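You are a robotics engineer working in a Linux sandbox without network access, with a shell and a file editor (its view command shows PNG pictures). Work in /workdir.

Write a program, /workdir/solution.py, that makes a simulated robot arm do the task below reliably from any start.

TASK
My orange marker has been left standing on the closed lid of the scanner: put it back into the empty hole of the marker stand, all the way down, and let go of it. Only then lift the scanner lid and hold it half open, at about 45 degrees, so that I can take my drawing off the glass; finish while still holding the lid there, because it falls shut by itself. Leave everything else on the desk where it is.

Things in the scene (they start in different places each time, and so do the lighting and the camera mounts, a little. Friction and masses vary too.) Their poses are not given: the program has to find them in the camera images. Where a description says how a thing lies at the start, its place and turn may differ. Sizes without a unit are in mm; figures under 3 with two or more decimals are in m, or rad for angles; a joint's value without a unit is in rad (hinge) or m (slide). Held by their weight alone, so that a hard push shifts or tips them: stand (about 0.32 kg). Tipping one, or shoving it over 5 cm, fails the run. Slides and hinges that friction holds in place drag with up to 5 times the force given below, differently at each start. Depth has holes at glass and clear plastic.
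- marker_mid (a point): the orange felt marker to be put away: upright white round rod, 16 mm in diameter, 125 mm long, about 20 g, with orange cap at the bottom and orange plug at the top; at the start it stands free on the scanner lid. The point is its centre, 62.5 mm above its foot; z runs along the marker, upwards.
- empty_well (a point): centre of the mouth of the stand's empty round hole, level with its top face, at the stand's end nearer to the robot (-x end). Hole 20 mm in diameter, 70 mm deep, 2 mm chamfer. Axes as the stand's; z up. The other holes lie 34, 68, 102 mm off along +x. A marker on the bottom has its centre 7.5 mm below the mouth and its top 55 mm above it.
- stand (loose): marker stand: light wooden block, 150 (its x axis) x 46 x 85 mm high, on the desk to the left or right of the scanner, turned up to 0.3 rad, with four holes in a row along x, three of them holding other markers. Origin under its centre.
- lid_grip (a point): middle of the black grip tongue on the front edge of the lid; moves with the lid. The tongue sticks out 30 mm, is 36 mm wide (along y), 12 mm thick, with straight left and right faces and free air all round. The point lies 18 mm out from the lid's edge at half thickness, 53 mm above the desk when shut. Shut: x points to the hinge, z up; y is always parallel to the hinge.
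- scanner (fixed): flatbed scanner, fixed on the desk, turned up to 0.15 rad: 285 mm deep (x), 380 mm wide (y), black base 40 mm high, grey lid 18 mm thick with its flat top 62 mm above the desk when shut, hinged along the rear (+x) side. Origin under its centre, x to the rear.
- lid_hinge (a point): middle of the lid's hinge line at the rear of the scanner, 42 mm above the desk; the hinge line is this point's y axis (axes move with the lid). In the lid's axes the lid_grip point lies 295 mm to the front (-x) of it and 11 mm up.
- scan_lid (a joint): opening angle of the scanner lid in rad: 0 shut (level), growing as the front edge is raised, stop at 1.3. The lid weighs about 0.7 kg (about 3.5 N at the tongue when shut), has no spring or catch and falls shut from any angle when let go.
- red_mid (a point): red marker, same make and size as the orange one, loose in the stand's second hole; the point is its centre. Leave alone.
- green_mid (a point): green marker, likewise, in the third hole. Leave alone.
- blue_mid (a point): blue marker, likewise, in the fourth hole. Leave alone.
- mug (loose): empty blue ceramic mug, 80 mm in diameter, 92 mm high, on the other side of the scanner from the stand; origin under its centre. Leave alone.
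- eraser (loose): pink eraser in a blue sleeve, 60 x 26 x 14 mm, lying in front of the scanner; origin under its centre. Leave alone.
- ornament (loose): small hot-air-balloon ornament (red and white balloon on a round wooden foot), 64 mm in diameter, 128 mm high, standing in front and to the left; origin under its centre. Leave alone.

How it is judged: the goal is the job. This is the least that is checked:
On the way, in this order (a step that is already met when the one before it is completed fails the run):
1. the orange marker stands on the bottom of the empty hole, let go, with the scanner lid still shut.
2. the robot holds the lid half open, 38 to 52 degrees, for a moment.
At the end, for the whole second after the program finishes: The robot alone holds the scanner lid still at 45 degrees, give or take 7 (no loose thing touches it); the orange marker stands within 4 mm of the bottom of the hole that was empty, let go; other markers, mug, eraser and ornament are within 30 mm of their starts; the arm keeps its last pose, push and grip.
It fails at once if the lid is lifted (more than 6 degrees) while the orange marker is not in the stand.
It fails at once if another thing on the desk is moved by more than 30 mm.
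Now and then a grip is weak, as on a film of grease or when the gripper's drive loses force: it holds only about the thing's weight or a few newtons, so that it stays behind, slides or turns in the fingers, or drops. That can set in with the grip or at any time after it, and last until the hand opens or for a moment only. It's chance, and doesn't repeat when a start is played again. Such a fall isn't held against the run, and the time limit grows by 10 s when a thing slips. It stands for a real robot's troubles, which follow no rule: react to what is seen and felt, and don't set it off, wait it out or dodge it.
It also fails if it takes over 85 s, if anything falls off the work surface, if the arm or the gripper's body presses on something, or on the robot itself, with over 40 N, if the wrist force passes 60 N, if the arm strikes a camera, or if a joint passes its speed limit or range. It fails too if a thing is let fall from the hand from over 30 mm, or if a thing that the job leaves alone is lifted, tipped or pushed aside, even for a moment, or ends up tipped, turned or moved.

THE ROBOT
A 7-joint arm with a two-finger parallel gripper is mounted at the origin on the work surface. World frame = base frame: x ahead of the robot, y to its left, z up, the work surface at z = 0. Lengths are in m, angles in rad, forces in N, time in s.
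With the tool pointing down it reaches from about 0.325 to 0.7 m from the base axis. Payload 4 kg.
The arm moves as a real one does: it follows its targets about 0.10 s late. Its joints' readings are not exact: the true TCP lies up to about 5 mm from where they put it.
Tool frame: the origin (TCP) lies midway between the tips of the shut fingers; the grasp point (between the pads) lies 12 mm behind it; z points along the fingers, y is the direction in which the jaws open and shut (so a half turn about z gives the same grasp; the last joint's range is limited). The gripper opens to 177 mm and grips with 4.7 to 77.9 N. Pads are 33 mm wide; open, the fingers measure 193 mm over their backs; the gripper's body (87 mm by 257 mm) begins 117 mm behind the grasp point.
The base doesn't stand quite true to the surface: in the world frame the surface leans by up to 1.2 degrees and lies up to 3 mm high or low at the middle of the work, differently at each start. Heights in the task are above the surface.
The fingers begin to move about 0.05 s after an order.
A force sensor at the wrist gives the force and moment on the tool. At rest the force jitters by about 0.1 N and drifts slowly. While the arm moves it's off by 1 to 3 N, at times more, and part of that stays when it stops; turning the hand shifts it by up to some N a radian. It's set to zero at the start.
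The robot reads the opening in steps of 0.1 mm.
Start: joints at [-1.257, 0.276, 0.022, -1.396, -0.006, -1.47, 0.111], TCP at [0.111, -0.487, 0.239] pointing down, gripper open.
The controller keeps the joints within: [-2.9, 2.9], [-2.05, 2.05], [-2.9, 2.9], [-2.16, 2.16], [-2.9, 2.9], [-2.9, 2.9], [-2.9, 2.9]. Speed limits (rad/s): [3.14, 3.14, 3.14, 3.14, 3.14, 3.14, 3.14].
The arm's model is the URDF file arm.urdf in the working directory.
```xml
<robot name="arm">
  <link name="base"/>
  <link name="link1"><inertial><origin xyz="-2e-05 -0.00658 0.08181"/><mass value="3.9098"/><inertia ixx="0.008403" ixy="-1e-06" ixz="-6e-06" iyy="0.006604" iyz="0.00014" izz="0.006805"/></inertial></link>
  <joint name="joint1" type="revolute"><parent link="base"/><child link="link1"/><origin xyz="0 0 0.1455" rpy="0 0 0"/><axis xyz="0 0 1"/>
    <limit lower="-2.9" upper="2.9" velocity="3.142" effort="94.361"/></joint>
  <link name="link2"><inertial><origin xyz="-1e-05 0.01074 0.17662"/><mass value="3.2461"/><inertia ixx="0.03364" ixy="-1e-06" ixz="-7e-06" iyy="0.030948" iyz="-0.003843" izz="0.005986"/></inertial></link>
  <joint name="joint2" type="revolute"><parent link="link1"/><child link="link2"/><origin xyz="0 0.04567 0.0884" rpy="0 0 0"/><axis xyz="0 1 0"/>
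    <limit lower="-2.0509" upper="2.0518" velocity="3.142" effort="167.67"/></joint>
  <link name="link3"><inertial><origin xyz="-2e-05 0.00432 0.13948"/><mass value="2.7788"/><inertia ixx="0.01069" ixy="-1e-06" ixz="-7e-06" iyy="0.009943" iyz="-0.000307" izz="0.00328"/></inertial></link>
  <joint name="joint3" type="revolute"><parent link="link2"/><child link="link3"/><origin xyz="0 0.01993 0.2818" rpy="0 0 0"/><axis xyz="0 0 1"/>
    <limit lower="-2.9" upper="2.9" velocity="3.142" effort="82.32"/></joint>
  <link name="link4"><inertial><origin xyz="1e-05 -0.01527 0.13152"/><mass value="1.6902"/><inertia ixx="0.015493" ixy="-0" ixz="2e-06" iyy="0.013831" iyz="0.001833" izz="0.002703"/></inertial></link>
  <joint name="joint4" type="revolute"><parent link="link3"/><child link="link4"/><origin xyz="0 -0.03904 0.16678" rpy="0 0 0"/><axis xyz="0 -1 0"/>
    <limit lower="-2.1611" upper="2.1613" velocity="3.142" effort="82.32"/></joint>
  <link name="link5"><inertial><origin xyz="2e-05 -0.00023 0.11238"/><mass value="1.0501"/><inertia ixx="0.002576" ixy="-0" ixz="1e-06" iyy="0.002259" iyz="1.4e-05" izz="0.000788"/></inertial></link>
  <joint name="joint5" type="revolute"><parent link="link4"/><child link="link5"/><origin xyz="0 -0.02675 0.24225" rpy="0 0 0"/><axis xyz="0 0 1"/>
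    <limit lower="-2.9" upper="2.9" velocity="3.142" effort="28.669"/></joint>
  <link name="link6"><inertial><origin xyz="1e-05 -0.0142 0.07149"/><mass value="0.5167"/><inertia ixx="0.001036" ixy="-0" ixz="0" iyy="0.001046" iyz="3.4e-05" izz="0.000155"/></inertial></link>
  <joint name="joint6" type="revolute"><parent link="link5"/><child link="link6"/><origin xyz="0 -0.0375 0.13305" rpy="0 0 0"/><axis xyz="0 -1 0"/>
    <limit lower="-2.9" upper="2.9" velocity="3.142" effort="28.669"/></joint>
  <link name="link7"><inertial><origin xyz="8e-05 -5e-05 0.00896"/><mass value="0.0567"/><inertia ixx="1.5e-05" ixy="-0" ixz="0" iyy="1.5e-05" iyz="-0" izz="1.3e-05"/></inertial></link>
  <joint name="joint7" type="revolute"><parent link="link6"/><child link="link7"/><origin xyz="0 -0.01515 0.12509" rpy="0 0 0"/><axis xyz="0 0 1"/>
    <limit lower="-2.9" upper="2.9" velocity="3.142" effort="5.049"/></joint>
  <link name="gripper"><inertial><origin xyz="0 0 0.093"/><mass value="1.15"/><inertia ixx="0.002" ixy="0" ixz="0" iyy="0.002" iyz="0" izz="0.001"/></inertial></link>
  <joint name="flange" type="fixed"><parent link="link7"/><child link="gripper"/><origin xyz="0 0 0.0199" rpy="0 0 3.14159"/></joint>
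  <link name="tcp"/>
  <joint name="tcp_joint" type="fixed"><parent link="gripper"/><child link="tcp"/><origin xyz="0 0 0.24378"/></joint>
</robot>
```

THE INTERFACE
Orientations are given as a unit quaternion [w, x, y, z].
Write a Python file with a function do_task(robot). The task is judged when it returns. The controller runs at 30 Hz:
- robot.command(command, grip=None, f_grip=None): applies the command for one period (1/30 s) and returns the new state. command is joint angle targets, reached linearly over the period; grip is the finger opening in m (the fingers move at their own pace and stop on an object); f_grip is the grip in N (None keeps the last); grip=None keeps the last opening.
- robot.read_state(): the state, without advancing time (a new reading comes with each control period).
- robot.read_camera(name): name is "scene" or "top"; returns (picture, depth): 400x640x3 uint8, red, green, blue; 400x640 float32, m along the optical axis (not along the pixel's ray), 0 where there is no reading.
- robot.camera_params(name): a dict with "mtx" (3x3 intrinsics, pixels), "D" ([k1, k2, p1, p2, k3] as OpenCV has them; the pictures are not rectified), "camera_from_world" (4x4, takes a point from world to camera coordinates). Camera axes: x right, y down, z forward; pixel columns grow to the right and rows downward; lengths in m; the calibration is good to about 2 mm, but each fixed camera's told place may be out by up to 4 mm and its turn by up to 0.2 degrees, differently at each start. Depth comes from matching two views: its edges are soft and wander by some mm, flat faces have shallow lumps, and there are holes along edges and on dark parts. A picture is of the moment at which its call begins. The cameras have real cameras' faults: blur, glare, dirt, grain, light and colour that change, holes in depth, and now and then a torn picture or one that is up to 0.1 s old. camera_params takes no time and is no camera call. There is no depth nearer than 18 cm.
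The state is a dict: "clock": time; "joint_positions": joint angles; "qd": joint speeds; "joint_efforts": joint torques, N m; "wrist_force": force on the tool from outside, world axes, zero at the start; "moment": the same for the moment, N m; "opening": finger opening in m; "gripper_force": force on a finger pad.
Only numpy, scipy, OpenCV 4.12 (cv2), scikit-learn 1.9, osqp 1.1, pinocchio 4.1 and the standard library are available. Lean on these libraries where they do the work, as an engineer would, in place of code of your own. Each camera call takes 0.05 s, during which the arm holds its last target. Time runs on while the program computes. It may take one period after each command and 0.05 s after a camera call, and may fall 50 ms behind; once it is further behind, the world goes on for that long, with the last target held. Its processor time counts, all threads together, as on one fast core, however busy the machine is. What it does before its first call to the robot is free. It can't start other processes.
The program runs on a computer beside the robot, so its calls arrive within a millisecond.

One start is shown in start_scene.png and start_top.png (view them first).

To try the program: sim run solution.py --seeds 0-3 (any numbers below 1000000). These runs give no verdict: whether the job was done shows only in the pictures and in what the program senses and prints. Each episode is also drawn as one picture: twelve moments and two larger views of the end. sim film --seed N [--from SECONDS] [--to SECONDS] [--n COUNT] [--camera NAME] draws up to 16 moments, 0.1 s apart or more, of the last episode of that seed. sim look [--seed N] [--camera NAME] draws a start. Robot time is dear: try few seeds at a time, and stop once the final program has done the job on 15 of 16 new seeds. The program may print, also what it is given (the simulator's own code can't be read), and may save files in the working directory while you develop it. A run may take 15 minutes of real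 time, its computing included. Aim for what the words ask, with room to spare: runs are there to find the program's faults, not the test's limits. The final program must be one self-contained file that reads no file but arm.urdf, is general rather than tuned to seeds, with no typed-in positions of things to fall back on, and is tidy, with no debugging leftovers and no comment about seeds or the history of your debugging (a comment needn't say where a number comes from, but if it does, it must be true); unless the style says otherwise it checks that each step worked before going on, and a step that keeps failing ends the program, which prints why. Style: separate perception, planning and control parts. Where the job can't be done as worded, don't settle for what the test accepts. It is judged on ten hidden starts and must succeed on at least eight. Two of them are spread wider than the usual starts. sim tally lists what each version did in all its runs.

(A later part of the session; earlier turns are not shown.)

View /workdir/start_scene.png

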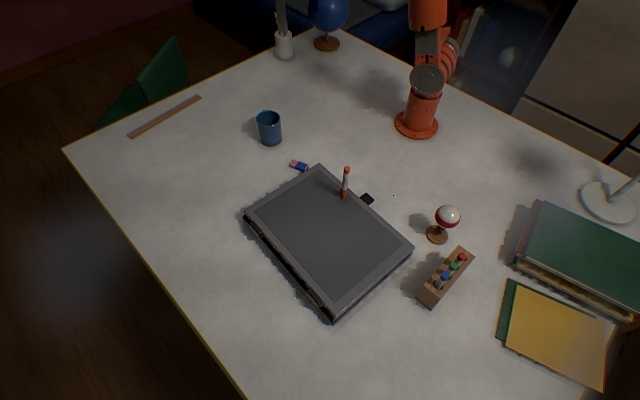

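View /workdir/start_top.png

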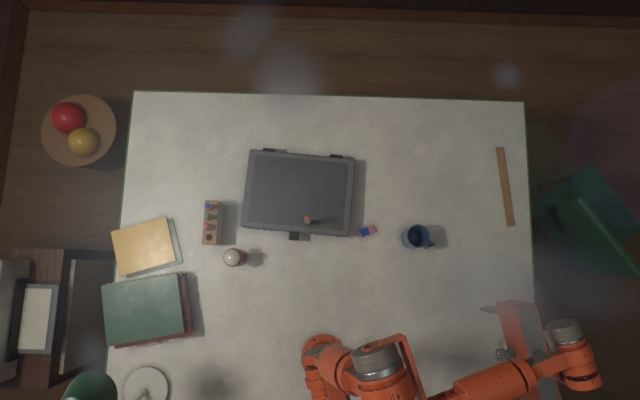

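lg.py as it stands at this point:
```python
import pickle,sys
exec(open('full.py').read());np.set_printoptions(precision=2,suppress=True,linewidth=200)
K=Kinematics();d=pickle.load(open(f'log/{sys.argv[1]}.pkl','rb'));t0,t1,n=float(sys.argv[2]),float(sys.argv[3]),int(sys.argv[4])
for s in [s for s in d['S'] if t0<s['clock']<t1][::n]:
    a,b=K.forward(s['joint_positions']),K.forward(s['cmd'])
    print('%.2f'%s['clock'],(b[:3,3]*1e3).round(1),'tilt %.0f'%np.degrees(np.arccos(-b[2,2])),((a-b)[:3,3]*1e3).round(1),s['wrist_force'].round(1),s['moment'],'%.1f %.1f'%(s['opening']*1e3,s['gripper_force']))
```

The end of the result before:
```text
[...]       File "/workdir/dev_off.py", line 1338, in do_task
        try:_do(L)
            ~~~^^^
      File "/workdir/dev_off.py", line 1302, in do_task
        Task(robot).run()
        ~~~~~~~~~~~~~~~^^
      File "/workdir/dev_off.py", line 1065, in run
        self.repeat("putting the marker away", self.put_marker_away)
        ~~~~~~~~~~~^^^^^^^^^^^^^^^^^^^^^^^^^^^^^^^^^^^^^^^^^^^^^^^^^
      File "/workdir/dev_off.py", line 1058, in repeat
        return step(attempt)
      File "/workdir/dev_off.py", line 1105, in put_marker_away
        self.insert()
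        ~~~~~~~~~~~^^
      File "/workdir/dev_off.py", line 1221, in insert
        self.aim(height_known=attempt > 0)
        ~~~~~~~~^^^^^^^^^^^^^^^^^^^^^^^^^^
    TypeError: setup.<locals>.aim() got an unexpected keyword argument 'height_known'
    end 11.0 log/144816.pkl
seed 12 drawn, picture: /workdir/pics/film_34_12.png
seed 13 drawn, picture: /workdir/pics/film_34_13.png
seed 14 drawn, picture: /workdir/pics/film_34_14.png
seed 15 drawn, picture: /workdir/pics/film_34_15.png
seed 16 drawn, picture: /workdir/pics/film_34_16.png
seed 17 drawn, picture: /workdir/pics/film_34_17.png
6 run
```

```bash
cd /workdir; sed -i 's/hk/height_known/g' off.py; cat dev.py off.py > dev_off.py; sim run dev_off.py --seeds 12-15
```

```text
seed 12: ran (51.38 s, 0.64 s of it while the program computed)
  peaks (forces smoothed over 0.04 s; joint_speed as a share of its limit): {'wrist_N': 7.5, 'joint_speed': 0.37}
  printed:
      6.2 s: putting the marker away: the fingers did not get a firm hold of the marker
       lost Marker(foot=array([0.523, 0.011, 0.062]), axis=array([0., 0., 1.]))
       seen [-3.2  1.6  1.9] tilt 0.8 restand [ 0.   0.  -0.7]
     21.4 s: DEBUG excess -0.5 misfit 1.7 corr [-3.488  1.193  1.481]
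       TEST offset [ 2.254 -1.979 -0.001]
     27.2 s: DEBUG depth 68.6 lateral [ 0.623 -0.355]
     29.3 s: the marker is in the stand
     34.5 s: DEBUG edge -1.6
       TEST lid drop
     38.0 s: DEBUG [5.077 0.181 0.222] [0.013 0.229 0.108]
     38.0 s: opening the lid: the tongue slipped out of the fingers
     43.2 s: DEBUG edge -1.6
     50.0 s: DEBUG [45.    44.764 44.762] [-4.25   3.108 -1.986]
     50.0 s: holding the lid at 44.8 degrees
    end 50.0 log/055468.pkl
seed 13: ran (53.68 s, 0.52 s of it while the program computed)
  peaks (forces smoothed over 0.04 s; joint_speed as a share of its limit): {'wrist_N': 8.23, 'joint_speed': 0.36}
  printed:
       seen [-1.6  1.1 -1.3] tilt 0.1 restand [ 0.2 -0.  -1.2]
     12.6 s: DEBUG excess 0.1 misfit 0.9 corr [-1.283  1.507 -0.89 ]
       TEST offset [-3.318  3.04  -0.001]
     15.1 s: DEBUG depth -0.4 lateral [ 0.373 -0.217]
     15.1 s: the marker was stopped at a depth of -0 mm
       seen [ 3.8 -2.6  1.3] tilt 0.3 restand [ 0.2 -0.   0. ]
     16.8 s: DEBUG excess 1.5 misfit 1.0 corr [ 2.918 -3.761  0.061]
       TEST offset [-3.317  3.041 -0.   ]
     18.9 s: DEBUG depth -0.1 lateral [0.311 0.183]
     18.9 s: the marker was stopped at a depth of -0 mm
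     21.2 s: DEBUG depth -0.1 lateral [0.512 0.029]
     21.2 s: the marker was stopped at a depth of -0 mm
     23.4 s: DEBUG depth -0.0 lateral [ 0.803 -0.37 ]
     23.4 s: the marker was stopped at a depth of -0 mm
     29.0 s: DEBUG depth 69.9 lateral [-0.759 -1.321]
     31.1 s: the marker is in the stand
     36.3 s: DEBUG edge -2.5
       TEST lid drop
     40.4 s: DEBUG [13.356  0.169  0.138] [ 0.331 -0.025 -0.01 ]
     40.4 s: opening the lid: the tongue slipped out of the fingers
     45.5 s: DEBUG edge -2.5
     52.3 s: DEBUG [45.    45.139 45.13 ] [-5.273  2.597 -0.853]
     52.3 s: holding the lid at 45.1 degrees
    end 52.3 log/144565.pkl
seed 14: ran (58.35 s, 0.52 s of it while the program computed)
  peaks (forces smoothed over 0.04 s; joint_speed as a share of its limit): {'wrist_N': 10.3, 'joint_speed': 0.4}
  printed:
       seen [-0.9  0.6 -0.3] tilt 0.4 restand [-0.1  0.1 -3.5]
     13.0 s: DEBUG excess -1.0 misfit 0.4 corr [-0.43   0.698  0.253]
       TEST offset [-3.5   -0.052  0.   ]
     15.5 s: DEBUG depth -0.5 lateral [0.217 0.331]
     15.5 s: the marker was stopped at a depth of -1 mm
       seen [-2.5 -1.5 -5.4] tilt 1.5 restand [-0.1  0.  -3.3]
     17.1 s: DEBUG excess -7.5 misfit 0.4 corr [ 1.802 -0.415  0.01 ]
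       TEST offset [-3.5   -0.049  0.   ]
     19.3 s: DEBUG depth -0.1 lateral [0.409 0.174]
     19.3 s: the marker was stopped at a depth of -0 mm
     21.4 s: DEBUG depth 0.0 lateral [0.95  0.561]
     21.4 s: the marker was stopped at a depth of 0 mm
     23.6 s: DEBUG depth 0.0 lateral [1.018 0.836]
     23.6 s: the marker was stopped at a depth of 0 mm
     25.9 s: DEBUG depth 0.0 lateral [0.255 0.374]
     25.9 s: the marker was stopped at a depth of 0 mm
     31.5 s: DEBUG depth 69.9 lateral [-0.51  -0.425]
     33.3 s: the marker is in the stand
     38.6 s: DEBUG edge -1.7
       TEST lid drop
     44.3 s: DEBUG [34.175  0.124  0.185] [-0.254 -0.168 -0.054]
     44.3 s: opening the lid: the tongue slipped out of the fingers
     49.5 s: DEBUG edge -1.7
     57.0 s: DEBUG [45.    44.487 44.51 ] [-0.981 -5.126 -3.727]
     57.0 s: holding the lid at 44.5 degrees
    end 57.0 log/145267.pkl
seed 15: ran (65.16 s, 0.66 s of it while the program computed)
  peaks (forces smoothed over 0.04 s; joint_speed as a share of its limit): {'wrist_N': 8.37, 'joint_speed': 0.43}
  printed:
      6.1 s: putting the marker away: the fingers did not get a firm hold of the marker
       lost Marker(foot=array([0.557, 0.099, 0.062]), axis=array([0., 0., 1.]))
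       seen [-0.7 -0.6 -0.3] tilt 0.4 restand [ 0.2 -0.1 -0.5]
     21.8 s: DEBUG excess -5.1 misfit 1.3 corr [ 0.455 -0.727  1.424]
       TEST offset [-1.933  5.68  -0.004]
     24.3 s: DEBUG depth -0.2 lateral [0.648 0.049]
     24.3 s: the marker was stopped at a depth of -0 mm
       seen [-1.2 -5.4 -4.3] tilt 0.4 restand [ 0.3 -0.  -2.5]
     25.9 s: DEBUG excess -8.0 misfit 1.5 corr [ 1.944 -5.714  0.137]
       TEST offset [-1.933  5.68   0.004]
     28.1 s: DEBUG depth -0.1 lateral [0.578 0.106]
     28.1 s: the marker was stopped at a depth of -0 mm
     30.2 s: DEBUG depth -0.0 lateral [0.874 0.41 ]
     30.2 s: the marker was stopped at a depth of -0 mm
     32.3 s: DEBUG depth 0.1 lateral [0.54  1.011]
     32.3 s: the marker was stopped at a depth of 0 mm
     38.0 s: DEBUG depth 69.9 lateral [ 0.197 -0.135]
     40.2 s: the marker is in the stand
     45.2 s: DEBUG edge -1.5
       TEST lid drop
     51.7 s: DEBUG [45.     0.041  0.11 ] [-0.159 -0.097 -0.097]
     51.7 s: opening the lid: the tongue slipped out of the fingers
     57.1 s: DEBUG edge -1.5
     63.8 s: DEBUG [45.    44.222 44.217] [-4.507  3.408 -0.189]
     63.8 s: holding the lid at 44.2 degrees
    end 63.8 log/120126.pkl
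seed 12 drawn, picture: /workdir/pics/film_38_12.png
seed 13 drawn, picture: /workdir/pics/film_38_13.png
seed 14 drawn, picture: /workdir/pics/film_38_14.png
seed 15 drawn, picture: /workdir/pics/film_38_15.png
4 run
```

```bash
cd /workdir; python3 lg.py 055468 5.2 6.5 1; echo; python3 lg.py 120126 5.3 6.4 1;  echo; python3 lg.py 145267 49.5 57 8
```

```text
5.23 [517.3  12.8 147.1] tilt 1 [-0.   0.5  0.4] [-0.5  0.3  0. ] [0.02 0.   0.02] 50.0 0.0
5.27 [517.3  12.8 147.1] tilt 1 [-0.   0.4  0.2] [-0.1  0.2  0.2] [0.02 0.02 0.02] 50.0 0.0
5.30 [517.3  12.8 147.1] tilt 1 [0.  0.4 0.1] [-0.4  0.1  0.1] [0.02 0.   0.  ] 50.0 0.0
5.33 [517.3  12.8 147.1] tilt 1 [0.1 0.4 0.1] [-0.3  0.1  0.1] [0.01 0.02 0.01] 50.0 0.0
5.37 [517.3  12.8 147.1] tilt 1 [0.1 0.4 0.1] [-0.3  0.2  0.1] [0.02 0.   0.01] 50.0 0.0
5.40 [517.3  12.8 147.1] tilt 1 [0.1 0.4 0.1] [-0.3  0.1  0.1] [0.02 0.   0.01] 50.0 0.0
5.43 [517.3  12.8 147.1] tilt 1 [0.1 0.4 0.1] [-0.4  0.1  0.2] [0.02 0.   0.02] 50.0 0.0
5.47 [517.3  12.8 147.1] tilt 1 [0.1 0.4 0.1] [-0.3  0.1  0.1] [0.03 0.01 0.02] 49.3 0.0
5.50 [517.3  12.8 147.1] tilt 1 [0.1 0.4 0.1] [-0.3  0.   0.1] [ 0.02 -0.    0.01] 45.6 0.0
5.53 [517.3  12.8 147.1] tilt 1 [0.1 0.4 0.1] [-0.3  0.1  0. ] [0.02 0.   0.01] 40.5 0.0
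5.57 [517.3  12.8 147.1] tilt 1 [0.1 0.4 0.1] [-0.3  0.2  0.2] [ 0.02 -0.    0.01] 34.9 0.0
5.60 [517.3  12.8 147.1] tilt 1 [0.1 0.4 0.1] [-0.3  0.   0.1] [0.02 0.01 0.  ] 31.4 0.0
5.63 [517.3  12.8 147.1] tilt 1 [0.1 0.4 0.1] [-0.3  0.2  0.1] [0.03 0.   0.01] 29.6 0.0
5.67 [517.3  12.8 147.1] tilt 1 [0.1 0.4 0.1] [-0.3  0.2 -0. ] [0.03 0.01 0.01] 28.9 0.0
5.70 [517.3  12.8 147.1] tilt 1 [0.1 0.3 0.1] [-0.2  0.1 -0.2] [0.02 0.01 0.01] 28.4 0.0
5.73 [517.3  12.8 147.1] tilt 1 [0.1 0.2 0.1] [-0.3  0.1 -0. ] [0.   0.01 0.01] 28.2 0.0
5.77 [517.3  12.8 147.1] tilt 1 [0.1 0.2 0.1] [-0.3  0.2  0.1] [0.02 0.   0.01] 28.1 0.0
5.80 [517.3  12.8 147.1] tilt 1 [0.1 0.1 0.1] [-0.3  0.1  0.2] [0.02 0.01 0.01] 28.1 0.0
5.83 [517.3  12.8 147.1] tilt 1 [0.1 0.1 0.1] [-0.2  0.   0.2] [0.02 0.   0.02] 28.0 0.0
5.87 [517.3  12.8 147.1] tilt 1 [0.1 0.1 0.1] [-0.1 -0.1  0.2] [0.02 0.01 0.01] 27.3 0.0
5.90 [517.3  12.8 147.1] tilt 1 [0.1 0.  0.1] [-0.2  0.1 -0.1] [0.02 0.01 0.01] 23.6 0.0
5.93 [517.3  12.8 147.1] tilt 1 [0.1 0.  0.1] [-0.2  0.1  0.1] [0.03 0.01 0.01] 18.5 0.0
5.97 [517.3  12.8 147.1] tilt 1 [ 0.1 -0.   0.1] [-0.2  0.1  0.1] [0.02 0.01 0.  ] 15.8 8.0
6.00 [517.3  12.8 147.1] tilt 1 [ 0.1 -0.   0.1] [-0.2  0.1  0.1] [0.02 0.01 0.01] 15.8 8.0
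6.03 [517.3  12.8 147.1] tilt 1 [ 0.1 -0.   0.1] [-0.3  0.2  0.1] [ 0.04  0.   -0.  ] 15.8 8.0
6.07 [517.3  12.8 147.1] tilt 1 [ 0.1 -0.   0.1] [-0.2  0.2  0.2] [0.03 0.01 0.  ] 15.4 25.0
6.10 [517.3  12.8 147.1] tilt 1 [ 0.1 -0.   0.1] [-0.2  0.3  0.2] [0.04 0.   0.02] 15.4 25.0
6.13 [517.3  12.8 147.1] tilt 1 [ 0.1 -0.   0.1] [-0.2  0.1  0.1] [ 0.03 -0.    0.01] 15.4 25.0
6.17 [517.3  12.8 147.1] tilt 1 [ 0.1 -0.1  0.1] [-0.2  0.2  0.1] [0.03 0.   0.  ] 15.8 7.8
6.20 [517.3  12.8 147.1] tilt 1 [ 0.1 -0.   0.1] [-0.2  0.1  0.2] [0.03 0.01 0.02] 15.9 2.4
6.23 [517.3  12.8 147.1] tilt 1 [ 0.1 -0.1  0.1] [-0.2  0.1  0.1] [0.03 0.   0.01] 15.9 1.4
6.27 [517.3  12.8 147.1] tilt 1 [ 0.1 -0.1  0.1] [-0.2  0.2  0.1] [0.03 0.01 0.01] 15.9 1.2
6.30 [517.3  12.8 147.1] tilt 1 [ 0.1 -0.1  0.1] [-0.3  0.2  0.1] [0.01 0.01 0.01] 16.7 0.0
6.33 [517.3  12.8 147.1] tilt 1 [ 0.1 -0.1  0.1] [-0.2  0.1  0.1] [0.01 0.01 0.01] 20.2 0.0
6.37 [517.3  12.8 147.1] tilt 1 [ 0.1 -0.1  0.1] [-0.2  0.1  0.2] [0.02 0.   0.01] 24.1 0.0
6.40 [517.3  12.8 147.1] tilt 1 [ 0.1 -0.1  0.1] [-0.2  0.   0.2] [0.02 0.02 0.01] 26.0 0.0
6.43 [517.3  12.8 147.1] tilt 1 [ 0.  -0.1  0. ] [-0.1  0.  -0.1] [0.03 0.   0.01] 27.0 0.0
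6.47 [517.3  12.8 147.1] tilt 1 [ 0.  -0.1 -0.1] [-0.1  0.2  0. ] [0.02 0.02 0.01] 27.4 0.0

5.33 [552.8  95.3 148.8] tilt 1 [0.1 0.  0.1] [ 0.1 -0.1  0.4] [ 0.   -0.02  0.  ] 49.3 0.0
5.37 [552.8  95.3 148.8] tilt 1 [0.1 0.  0.1] [ 0.1 -0.2  0.5] [ 0.02 -0.02 -0.  ] 45.6 0.0
5.40 [552.8  95.3 148.8] tilt 1 [0.1 0.  0.1] [ 0.1 -0.1  0.4] [ 0.01 -0.03 -0.  ] 40.5 0.0
5.43 [552.8  95.3 148.8] tilt 1 [0.1 0.  0.1] [ 0.  -0.1  0.4] [-0.   -0.04 -0.01] 34.9 0.0
5.47 [552.8  95.3 148.8] tilt 1 [0.1 0.  0.1] [ 0.  -0.1  0.5] [-0.   -0.03 -0.01] 31.4 0.0
5.50 [552.8  95.3 148.8] tilt 1 [0.1 0.  0.1] [ 0.  -0.1  0.4] [ 0.   -0.04  0.01] 29.6 0.0
5.53 [552.8  95.3 148.8] tilt 1 [0.1 0.  0.1] [-0.  -0.   0.4] [ 0.   -0.03  0.01] 28.9 0.0
5.57 [552.8  95.3 148.8] tilt 1 [0.1 0.  0.1] [ 0.  -0.1  0.4] [ 0.01 -0.04 -0.  ] 28.4 0.0
5.60 [552.8  95.3 148.8] tilt 1 [ 0.  -0.   0.1] [ 0.  -0.1  0.3] [ 0.01 -0.03 -0.  ] 28.2 0.0
5.63 [552.8  95.3 148.8] tilt 1 [0.  0.  0.1] [ 0.  -0.   0.4] [ 0.   -0.03 -0.01] 28.1 0.0
5.67 [552.8  95.3 148.8] tilt 1 [0.  0.  0.1] [ 0.  -0.1  0.4] [ 0.01 -0.04  0.  ] 28.1 0.0
5.70 [552.8  95.3 148.8] tilt 1 [ 0.  -0.   0.1] [-0.  -0.   0.4] [ 0.01 -0.05 -0.01] 28.0 0.0
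5.73 [552.8  95.3 148.8] tilt 1 [ 0.  -0.   0.1] [-0.1 -0.   0.4] [ 0.   -0.04 -0.  ] 27.3 0.0
5.77 [552.8  95.3 148.8] tilt 1 [ 0.  -0.   0.1] [ 0.  -0.1  0.4] [ 0.01 -0.03  0.  ] 23.6 0.0
5.80 [552.8  95.3 148.8] tilt 1 [ 0.  -0.   0.1] [ 0.1 -0.1  0.4] [ 0.01 -0.04 -0.  ] 18.5 0.0
5.83 [552.8  95.3 148.8] tilt 1 [ 0.  -0.   0.1] [-0.1 -0.   0.3] [ 0.01 -0.03  0.01] 15.8 8.0
5.87 [552.8  95.3 148.8] tilt 1 [ 0. -0.  0.] [-0.  -0.2  0.3] [ 0.02 -0.03 -0.  ] 15.8 8.0
5.90 [552.8  95.3 148.8] tilt 1 [ 0. -0.  0.] [ 0.1 -0.1  0.2] [ 0.   -0.03 -0.  ] 15.8 8.0
5.93 [552.8  95.3 148.8] tilt 1 [0. 0. 0.] [-0.  -0.1  0.3] [ 0.01 -0.03 -0.  ] 15.4 25.0
5.97 [552.8  95.3 148.8] tilt 1 [ 0. -0.  0.] [-0.  -0.1  0.2] [ 0.01 -0.03  0.  ] 15.4 25.0
6.00 [552.8  95.3 148.8] tilt 1 [ 0. -0.  0.] [-0.  -0.1  0.3] [ 0.02 -0.03 -0.  ] 15.4 25.0
6.03 [552.8  95.3 148.8] tilt 1 [ 0.  -0.   0.1] [0.  0.  0.4] [ 0.01 -0.03 -0.01] 15.7 12.0
6.07 [552.8  95.3 148.8] tilt 1 [ 0.  -0.   0.1] [ 0.  -0.1  0.7] [-0.01 -0.05  0.  ] 15.7 8.8
6.10 [552.8  95.3 148.8] tilt 1 [ 0.  -0.   0.1] [-0.1 -0.2  0.5] [-0.   -0.01  0.  ] 15.8 8.1
6.13 [552.8  95.3 148.8] tilt 1 [ 0.  -0.   0.1] [-0.1 -0.1  0.7] [-0.01 -0.04  0.  ] 15.8 8.0
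6.17 [552.8  95.3 148.8] tilt 1 [ 0.  -0.   0.1] [-0.  -0.1  0.5] [ 0.   -0.03  0.  ] 16.4 0.0
6.20 [552.8  95.3 148.8] tilt 1 [ 0. -0.  0.] [-0.1 -0.   0.4] [-0.   -0.03 -0.01] 20.1 0.0
6.23 [552.8  95.3 148.8] tilt 1 [ 0. -0.  0.] [ 0.1 -0.1  0.6] [ 0.01 -0.05  0.  ] 23.9 0.0
6.27 [552.8  95.3 148.8] tilt 1 [-0. -0. -0.] [ 0.1 -0.   0.6] [ 0.   -0.03  0.01] 25.9 0.0
6.30 [552.8  95.3 148.8] tilt 1 [-0.  -0.  -0.1] [ 0.  -0.1  0.6] [ 0.01 -0.05 -0.  ] 26.9 0.0
6.33 [552.8  95.3 148.8] tilt 1 [-0.  -0.  -0.1] [-0.  -0.   0.4] [-0.01 -0.03 -0.01] 27.3 0.0
6.37 [552.8  95.3 148.8] tilt 1 [-0.  -0.  -0.1] [ 0.1 -0.   0.4] [ 0.   -0.03 -0.  ] 27.5 0.0

49.51 [ 412.5 -109.1   39.9] tilt 1 [-2.  -0.3 -0.2] [-5.   0.3  4.8] [-0.01  1.17 -0.1 ] 66.0 2.5
49.77 [ 404.1 -110.1   39.7] tilt 0 [ 5.4  1.  -0.2] [ 0.4  0.2 -0.2] [ 0.02 -0.03  0.  ] 66.0 0.0
50.04 [ 404.1 -110.1   39.7] tilt 0 [ 0.5  0.4 -0.2] [ 0.4 -0.1 -0. ] [ 0.03 -0.01 -0.  ] 66.0 0.0
50.31 [ 404.1 -110.1   39.7] tilt 0 [0.  0.1 0. ] [ 0.2 -0.2 -0.2] [ 0.01 -0.    0.01] 66.0 0.0
50.58 [ 404.1 -110.1   39.7] tilt 0 [ 0.3 -2.6  0.1] [-0.  -3.  -2.2] [-0.61  0.15 -0.02] 36.0 8.0
50.84 [ 404.2 -111.3   39.7] tilt 0 [ 0.2 -1.4  0. ] [-0.3 -2.4 -1.6] [-0.6  0.1 -0. ] 36.0 8.0
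51.11 [ 404.4 -112.5   39.7] tilt 0 [ 0.  -0.1  0. ] [ 1.6 -2.5 -2.5] [-0.74 -0.36 -0.02] 36.0 8.0
51.38 [ 404.5 -113.9   39.7] tilt 0 [-0.1  1.3  0.3] [ 0.1 -2.2 -2.7] [-0.7  -0.05 -0.02] 36.0 8.0
51.64 [ 404.6 -114.4   39.7] tilt 0 [-0.2  1.8  0.1] [-0.5 -1.  -1.2] [-0.58  0.03 -0.27] 35.9 38.0
51.91 [ 404.6 -114.4   40. ] tilt 0 [-0.2  1.7 -0.2] [-0.3  1.3 -1.1] [-0.11 -0.04 -0.25] 35.9 38.0
52.17 [ 404.6 -114.4   43.1] tilt 0 [-0.2  1.7 -1.9] [-0.7  1.3 -3.1] [-0.22 -0.02 -0.29] 35.9 38.0
52.44 [ 404.9 -113.9   51.5] tilt 1 [-0.3  1.2 -3.9] [ 1.6  6.1 -4.5] [ 0.73 -0.06 -0.01] 35.9 38.0
52.71 [ 406.1 -112.8   66. ] tilt 3 [-0.8  0.3 -5.6] [ 2.   4.3 -4.7] [ 1.    0.07 -0.03] 35.9 38.0
52.98 [ 408.7 -111.9   86.6] tilt 5 [-1.4 -0.1 -7.5] [ 0.7  3.4 -4.8] [ 0.88  0.11 -0.06] 35.9 38.0
53.24 [ 414.  -110.7  111.7] tilt 8 [-2.2 -0.6 -9. ] [ 0.6  4.2 -5.4] [ 0.91  0.16 -0.11] 35.9 38.0
53.51 [ 422.4 -109.2  139.4] tilt 11 [-3.2 -1.1 -9.7] [-0.2  2.8 -5.5] [ 0.77  0.11 -0.12] 35.9 38.0
53.77 [ 433.9 -107.4  167.1] tilt 15 [-4.  -1.5 -9.6] [-0.5  3.1 -5.3] [ 0.67  0.03 -0.15] 35.9 38.0
54.04 [ 447.6 -105.3  192.5] tilt 18 [-4.6 -1.9 -8.7] [ 0.   0.8 -4.4] [ 0.56 -0.01 -0.16] 35.9 38.0
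54.31 [ 461.6 -103.4  213.8] tilt 21 [-4.4 -2.1 -7.3] [-1.   2.8 -6.3] [ 0.51 -0.08 -0.16] 35.9 38.0
54.58 [ 474.2 -101.7  230. ] tilt 24 [-3.7 -2.2 -5.6] [-1.5  1.  -4.7] [ 0.46 -0.12 -0.16] 35.9 38.0
54.84 [ 483.9 -100.4  240.8] tilt 25 [-2.6 -2.2 -3.9] [-1.1  1.1 -4.6] [ 0.41 -0.11 -0.17] 35.9 38.0
55.11 [489.7 -99.6 246.7] tilt 26 [-1.3 -2.1 -2.2] [-0.5  0.2 -5.4] [ 0.29 -0.33 -0.01] 35.9 38.0
55.38 [492.1 -99.4 248.7] tilt 27 [-0.3 -2.  -0.7] [-0.1 -1.9 -6.2] [ 0.01 -0.62  0.66] 35.9 38.0
55.64 [492.8 -99.9 248.5] tilt 27 [-0.2 -1.4  0.3] [ 0.2 -4.9 -5.1] [-0.29 -0.61  1.09] 35.9 38.0
56.11 [ 493.1 -100.5  248.2] tilt 27 [-0.5 -0.7  0.6] [-0.7 -5.1 -3.9] [-0.32 -0.28  1.11] 35.9 38.0
56.38 [ 493.1 -100.5  248.2] tilt 27 [-0.5 -0.7  0.6] [-0.8 -5.1 -3.9] [-0.33 -0.27  1.12] 35.9 38.0
56.64 [ 493.1 -100.5  248.2] tilt 27 [-0.5 -0.7  0.6] [-0.7 -5.1 -3.9] [-0.32 -0.27  1.12] 35.9 38.0
```

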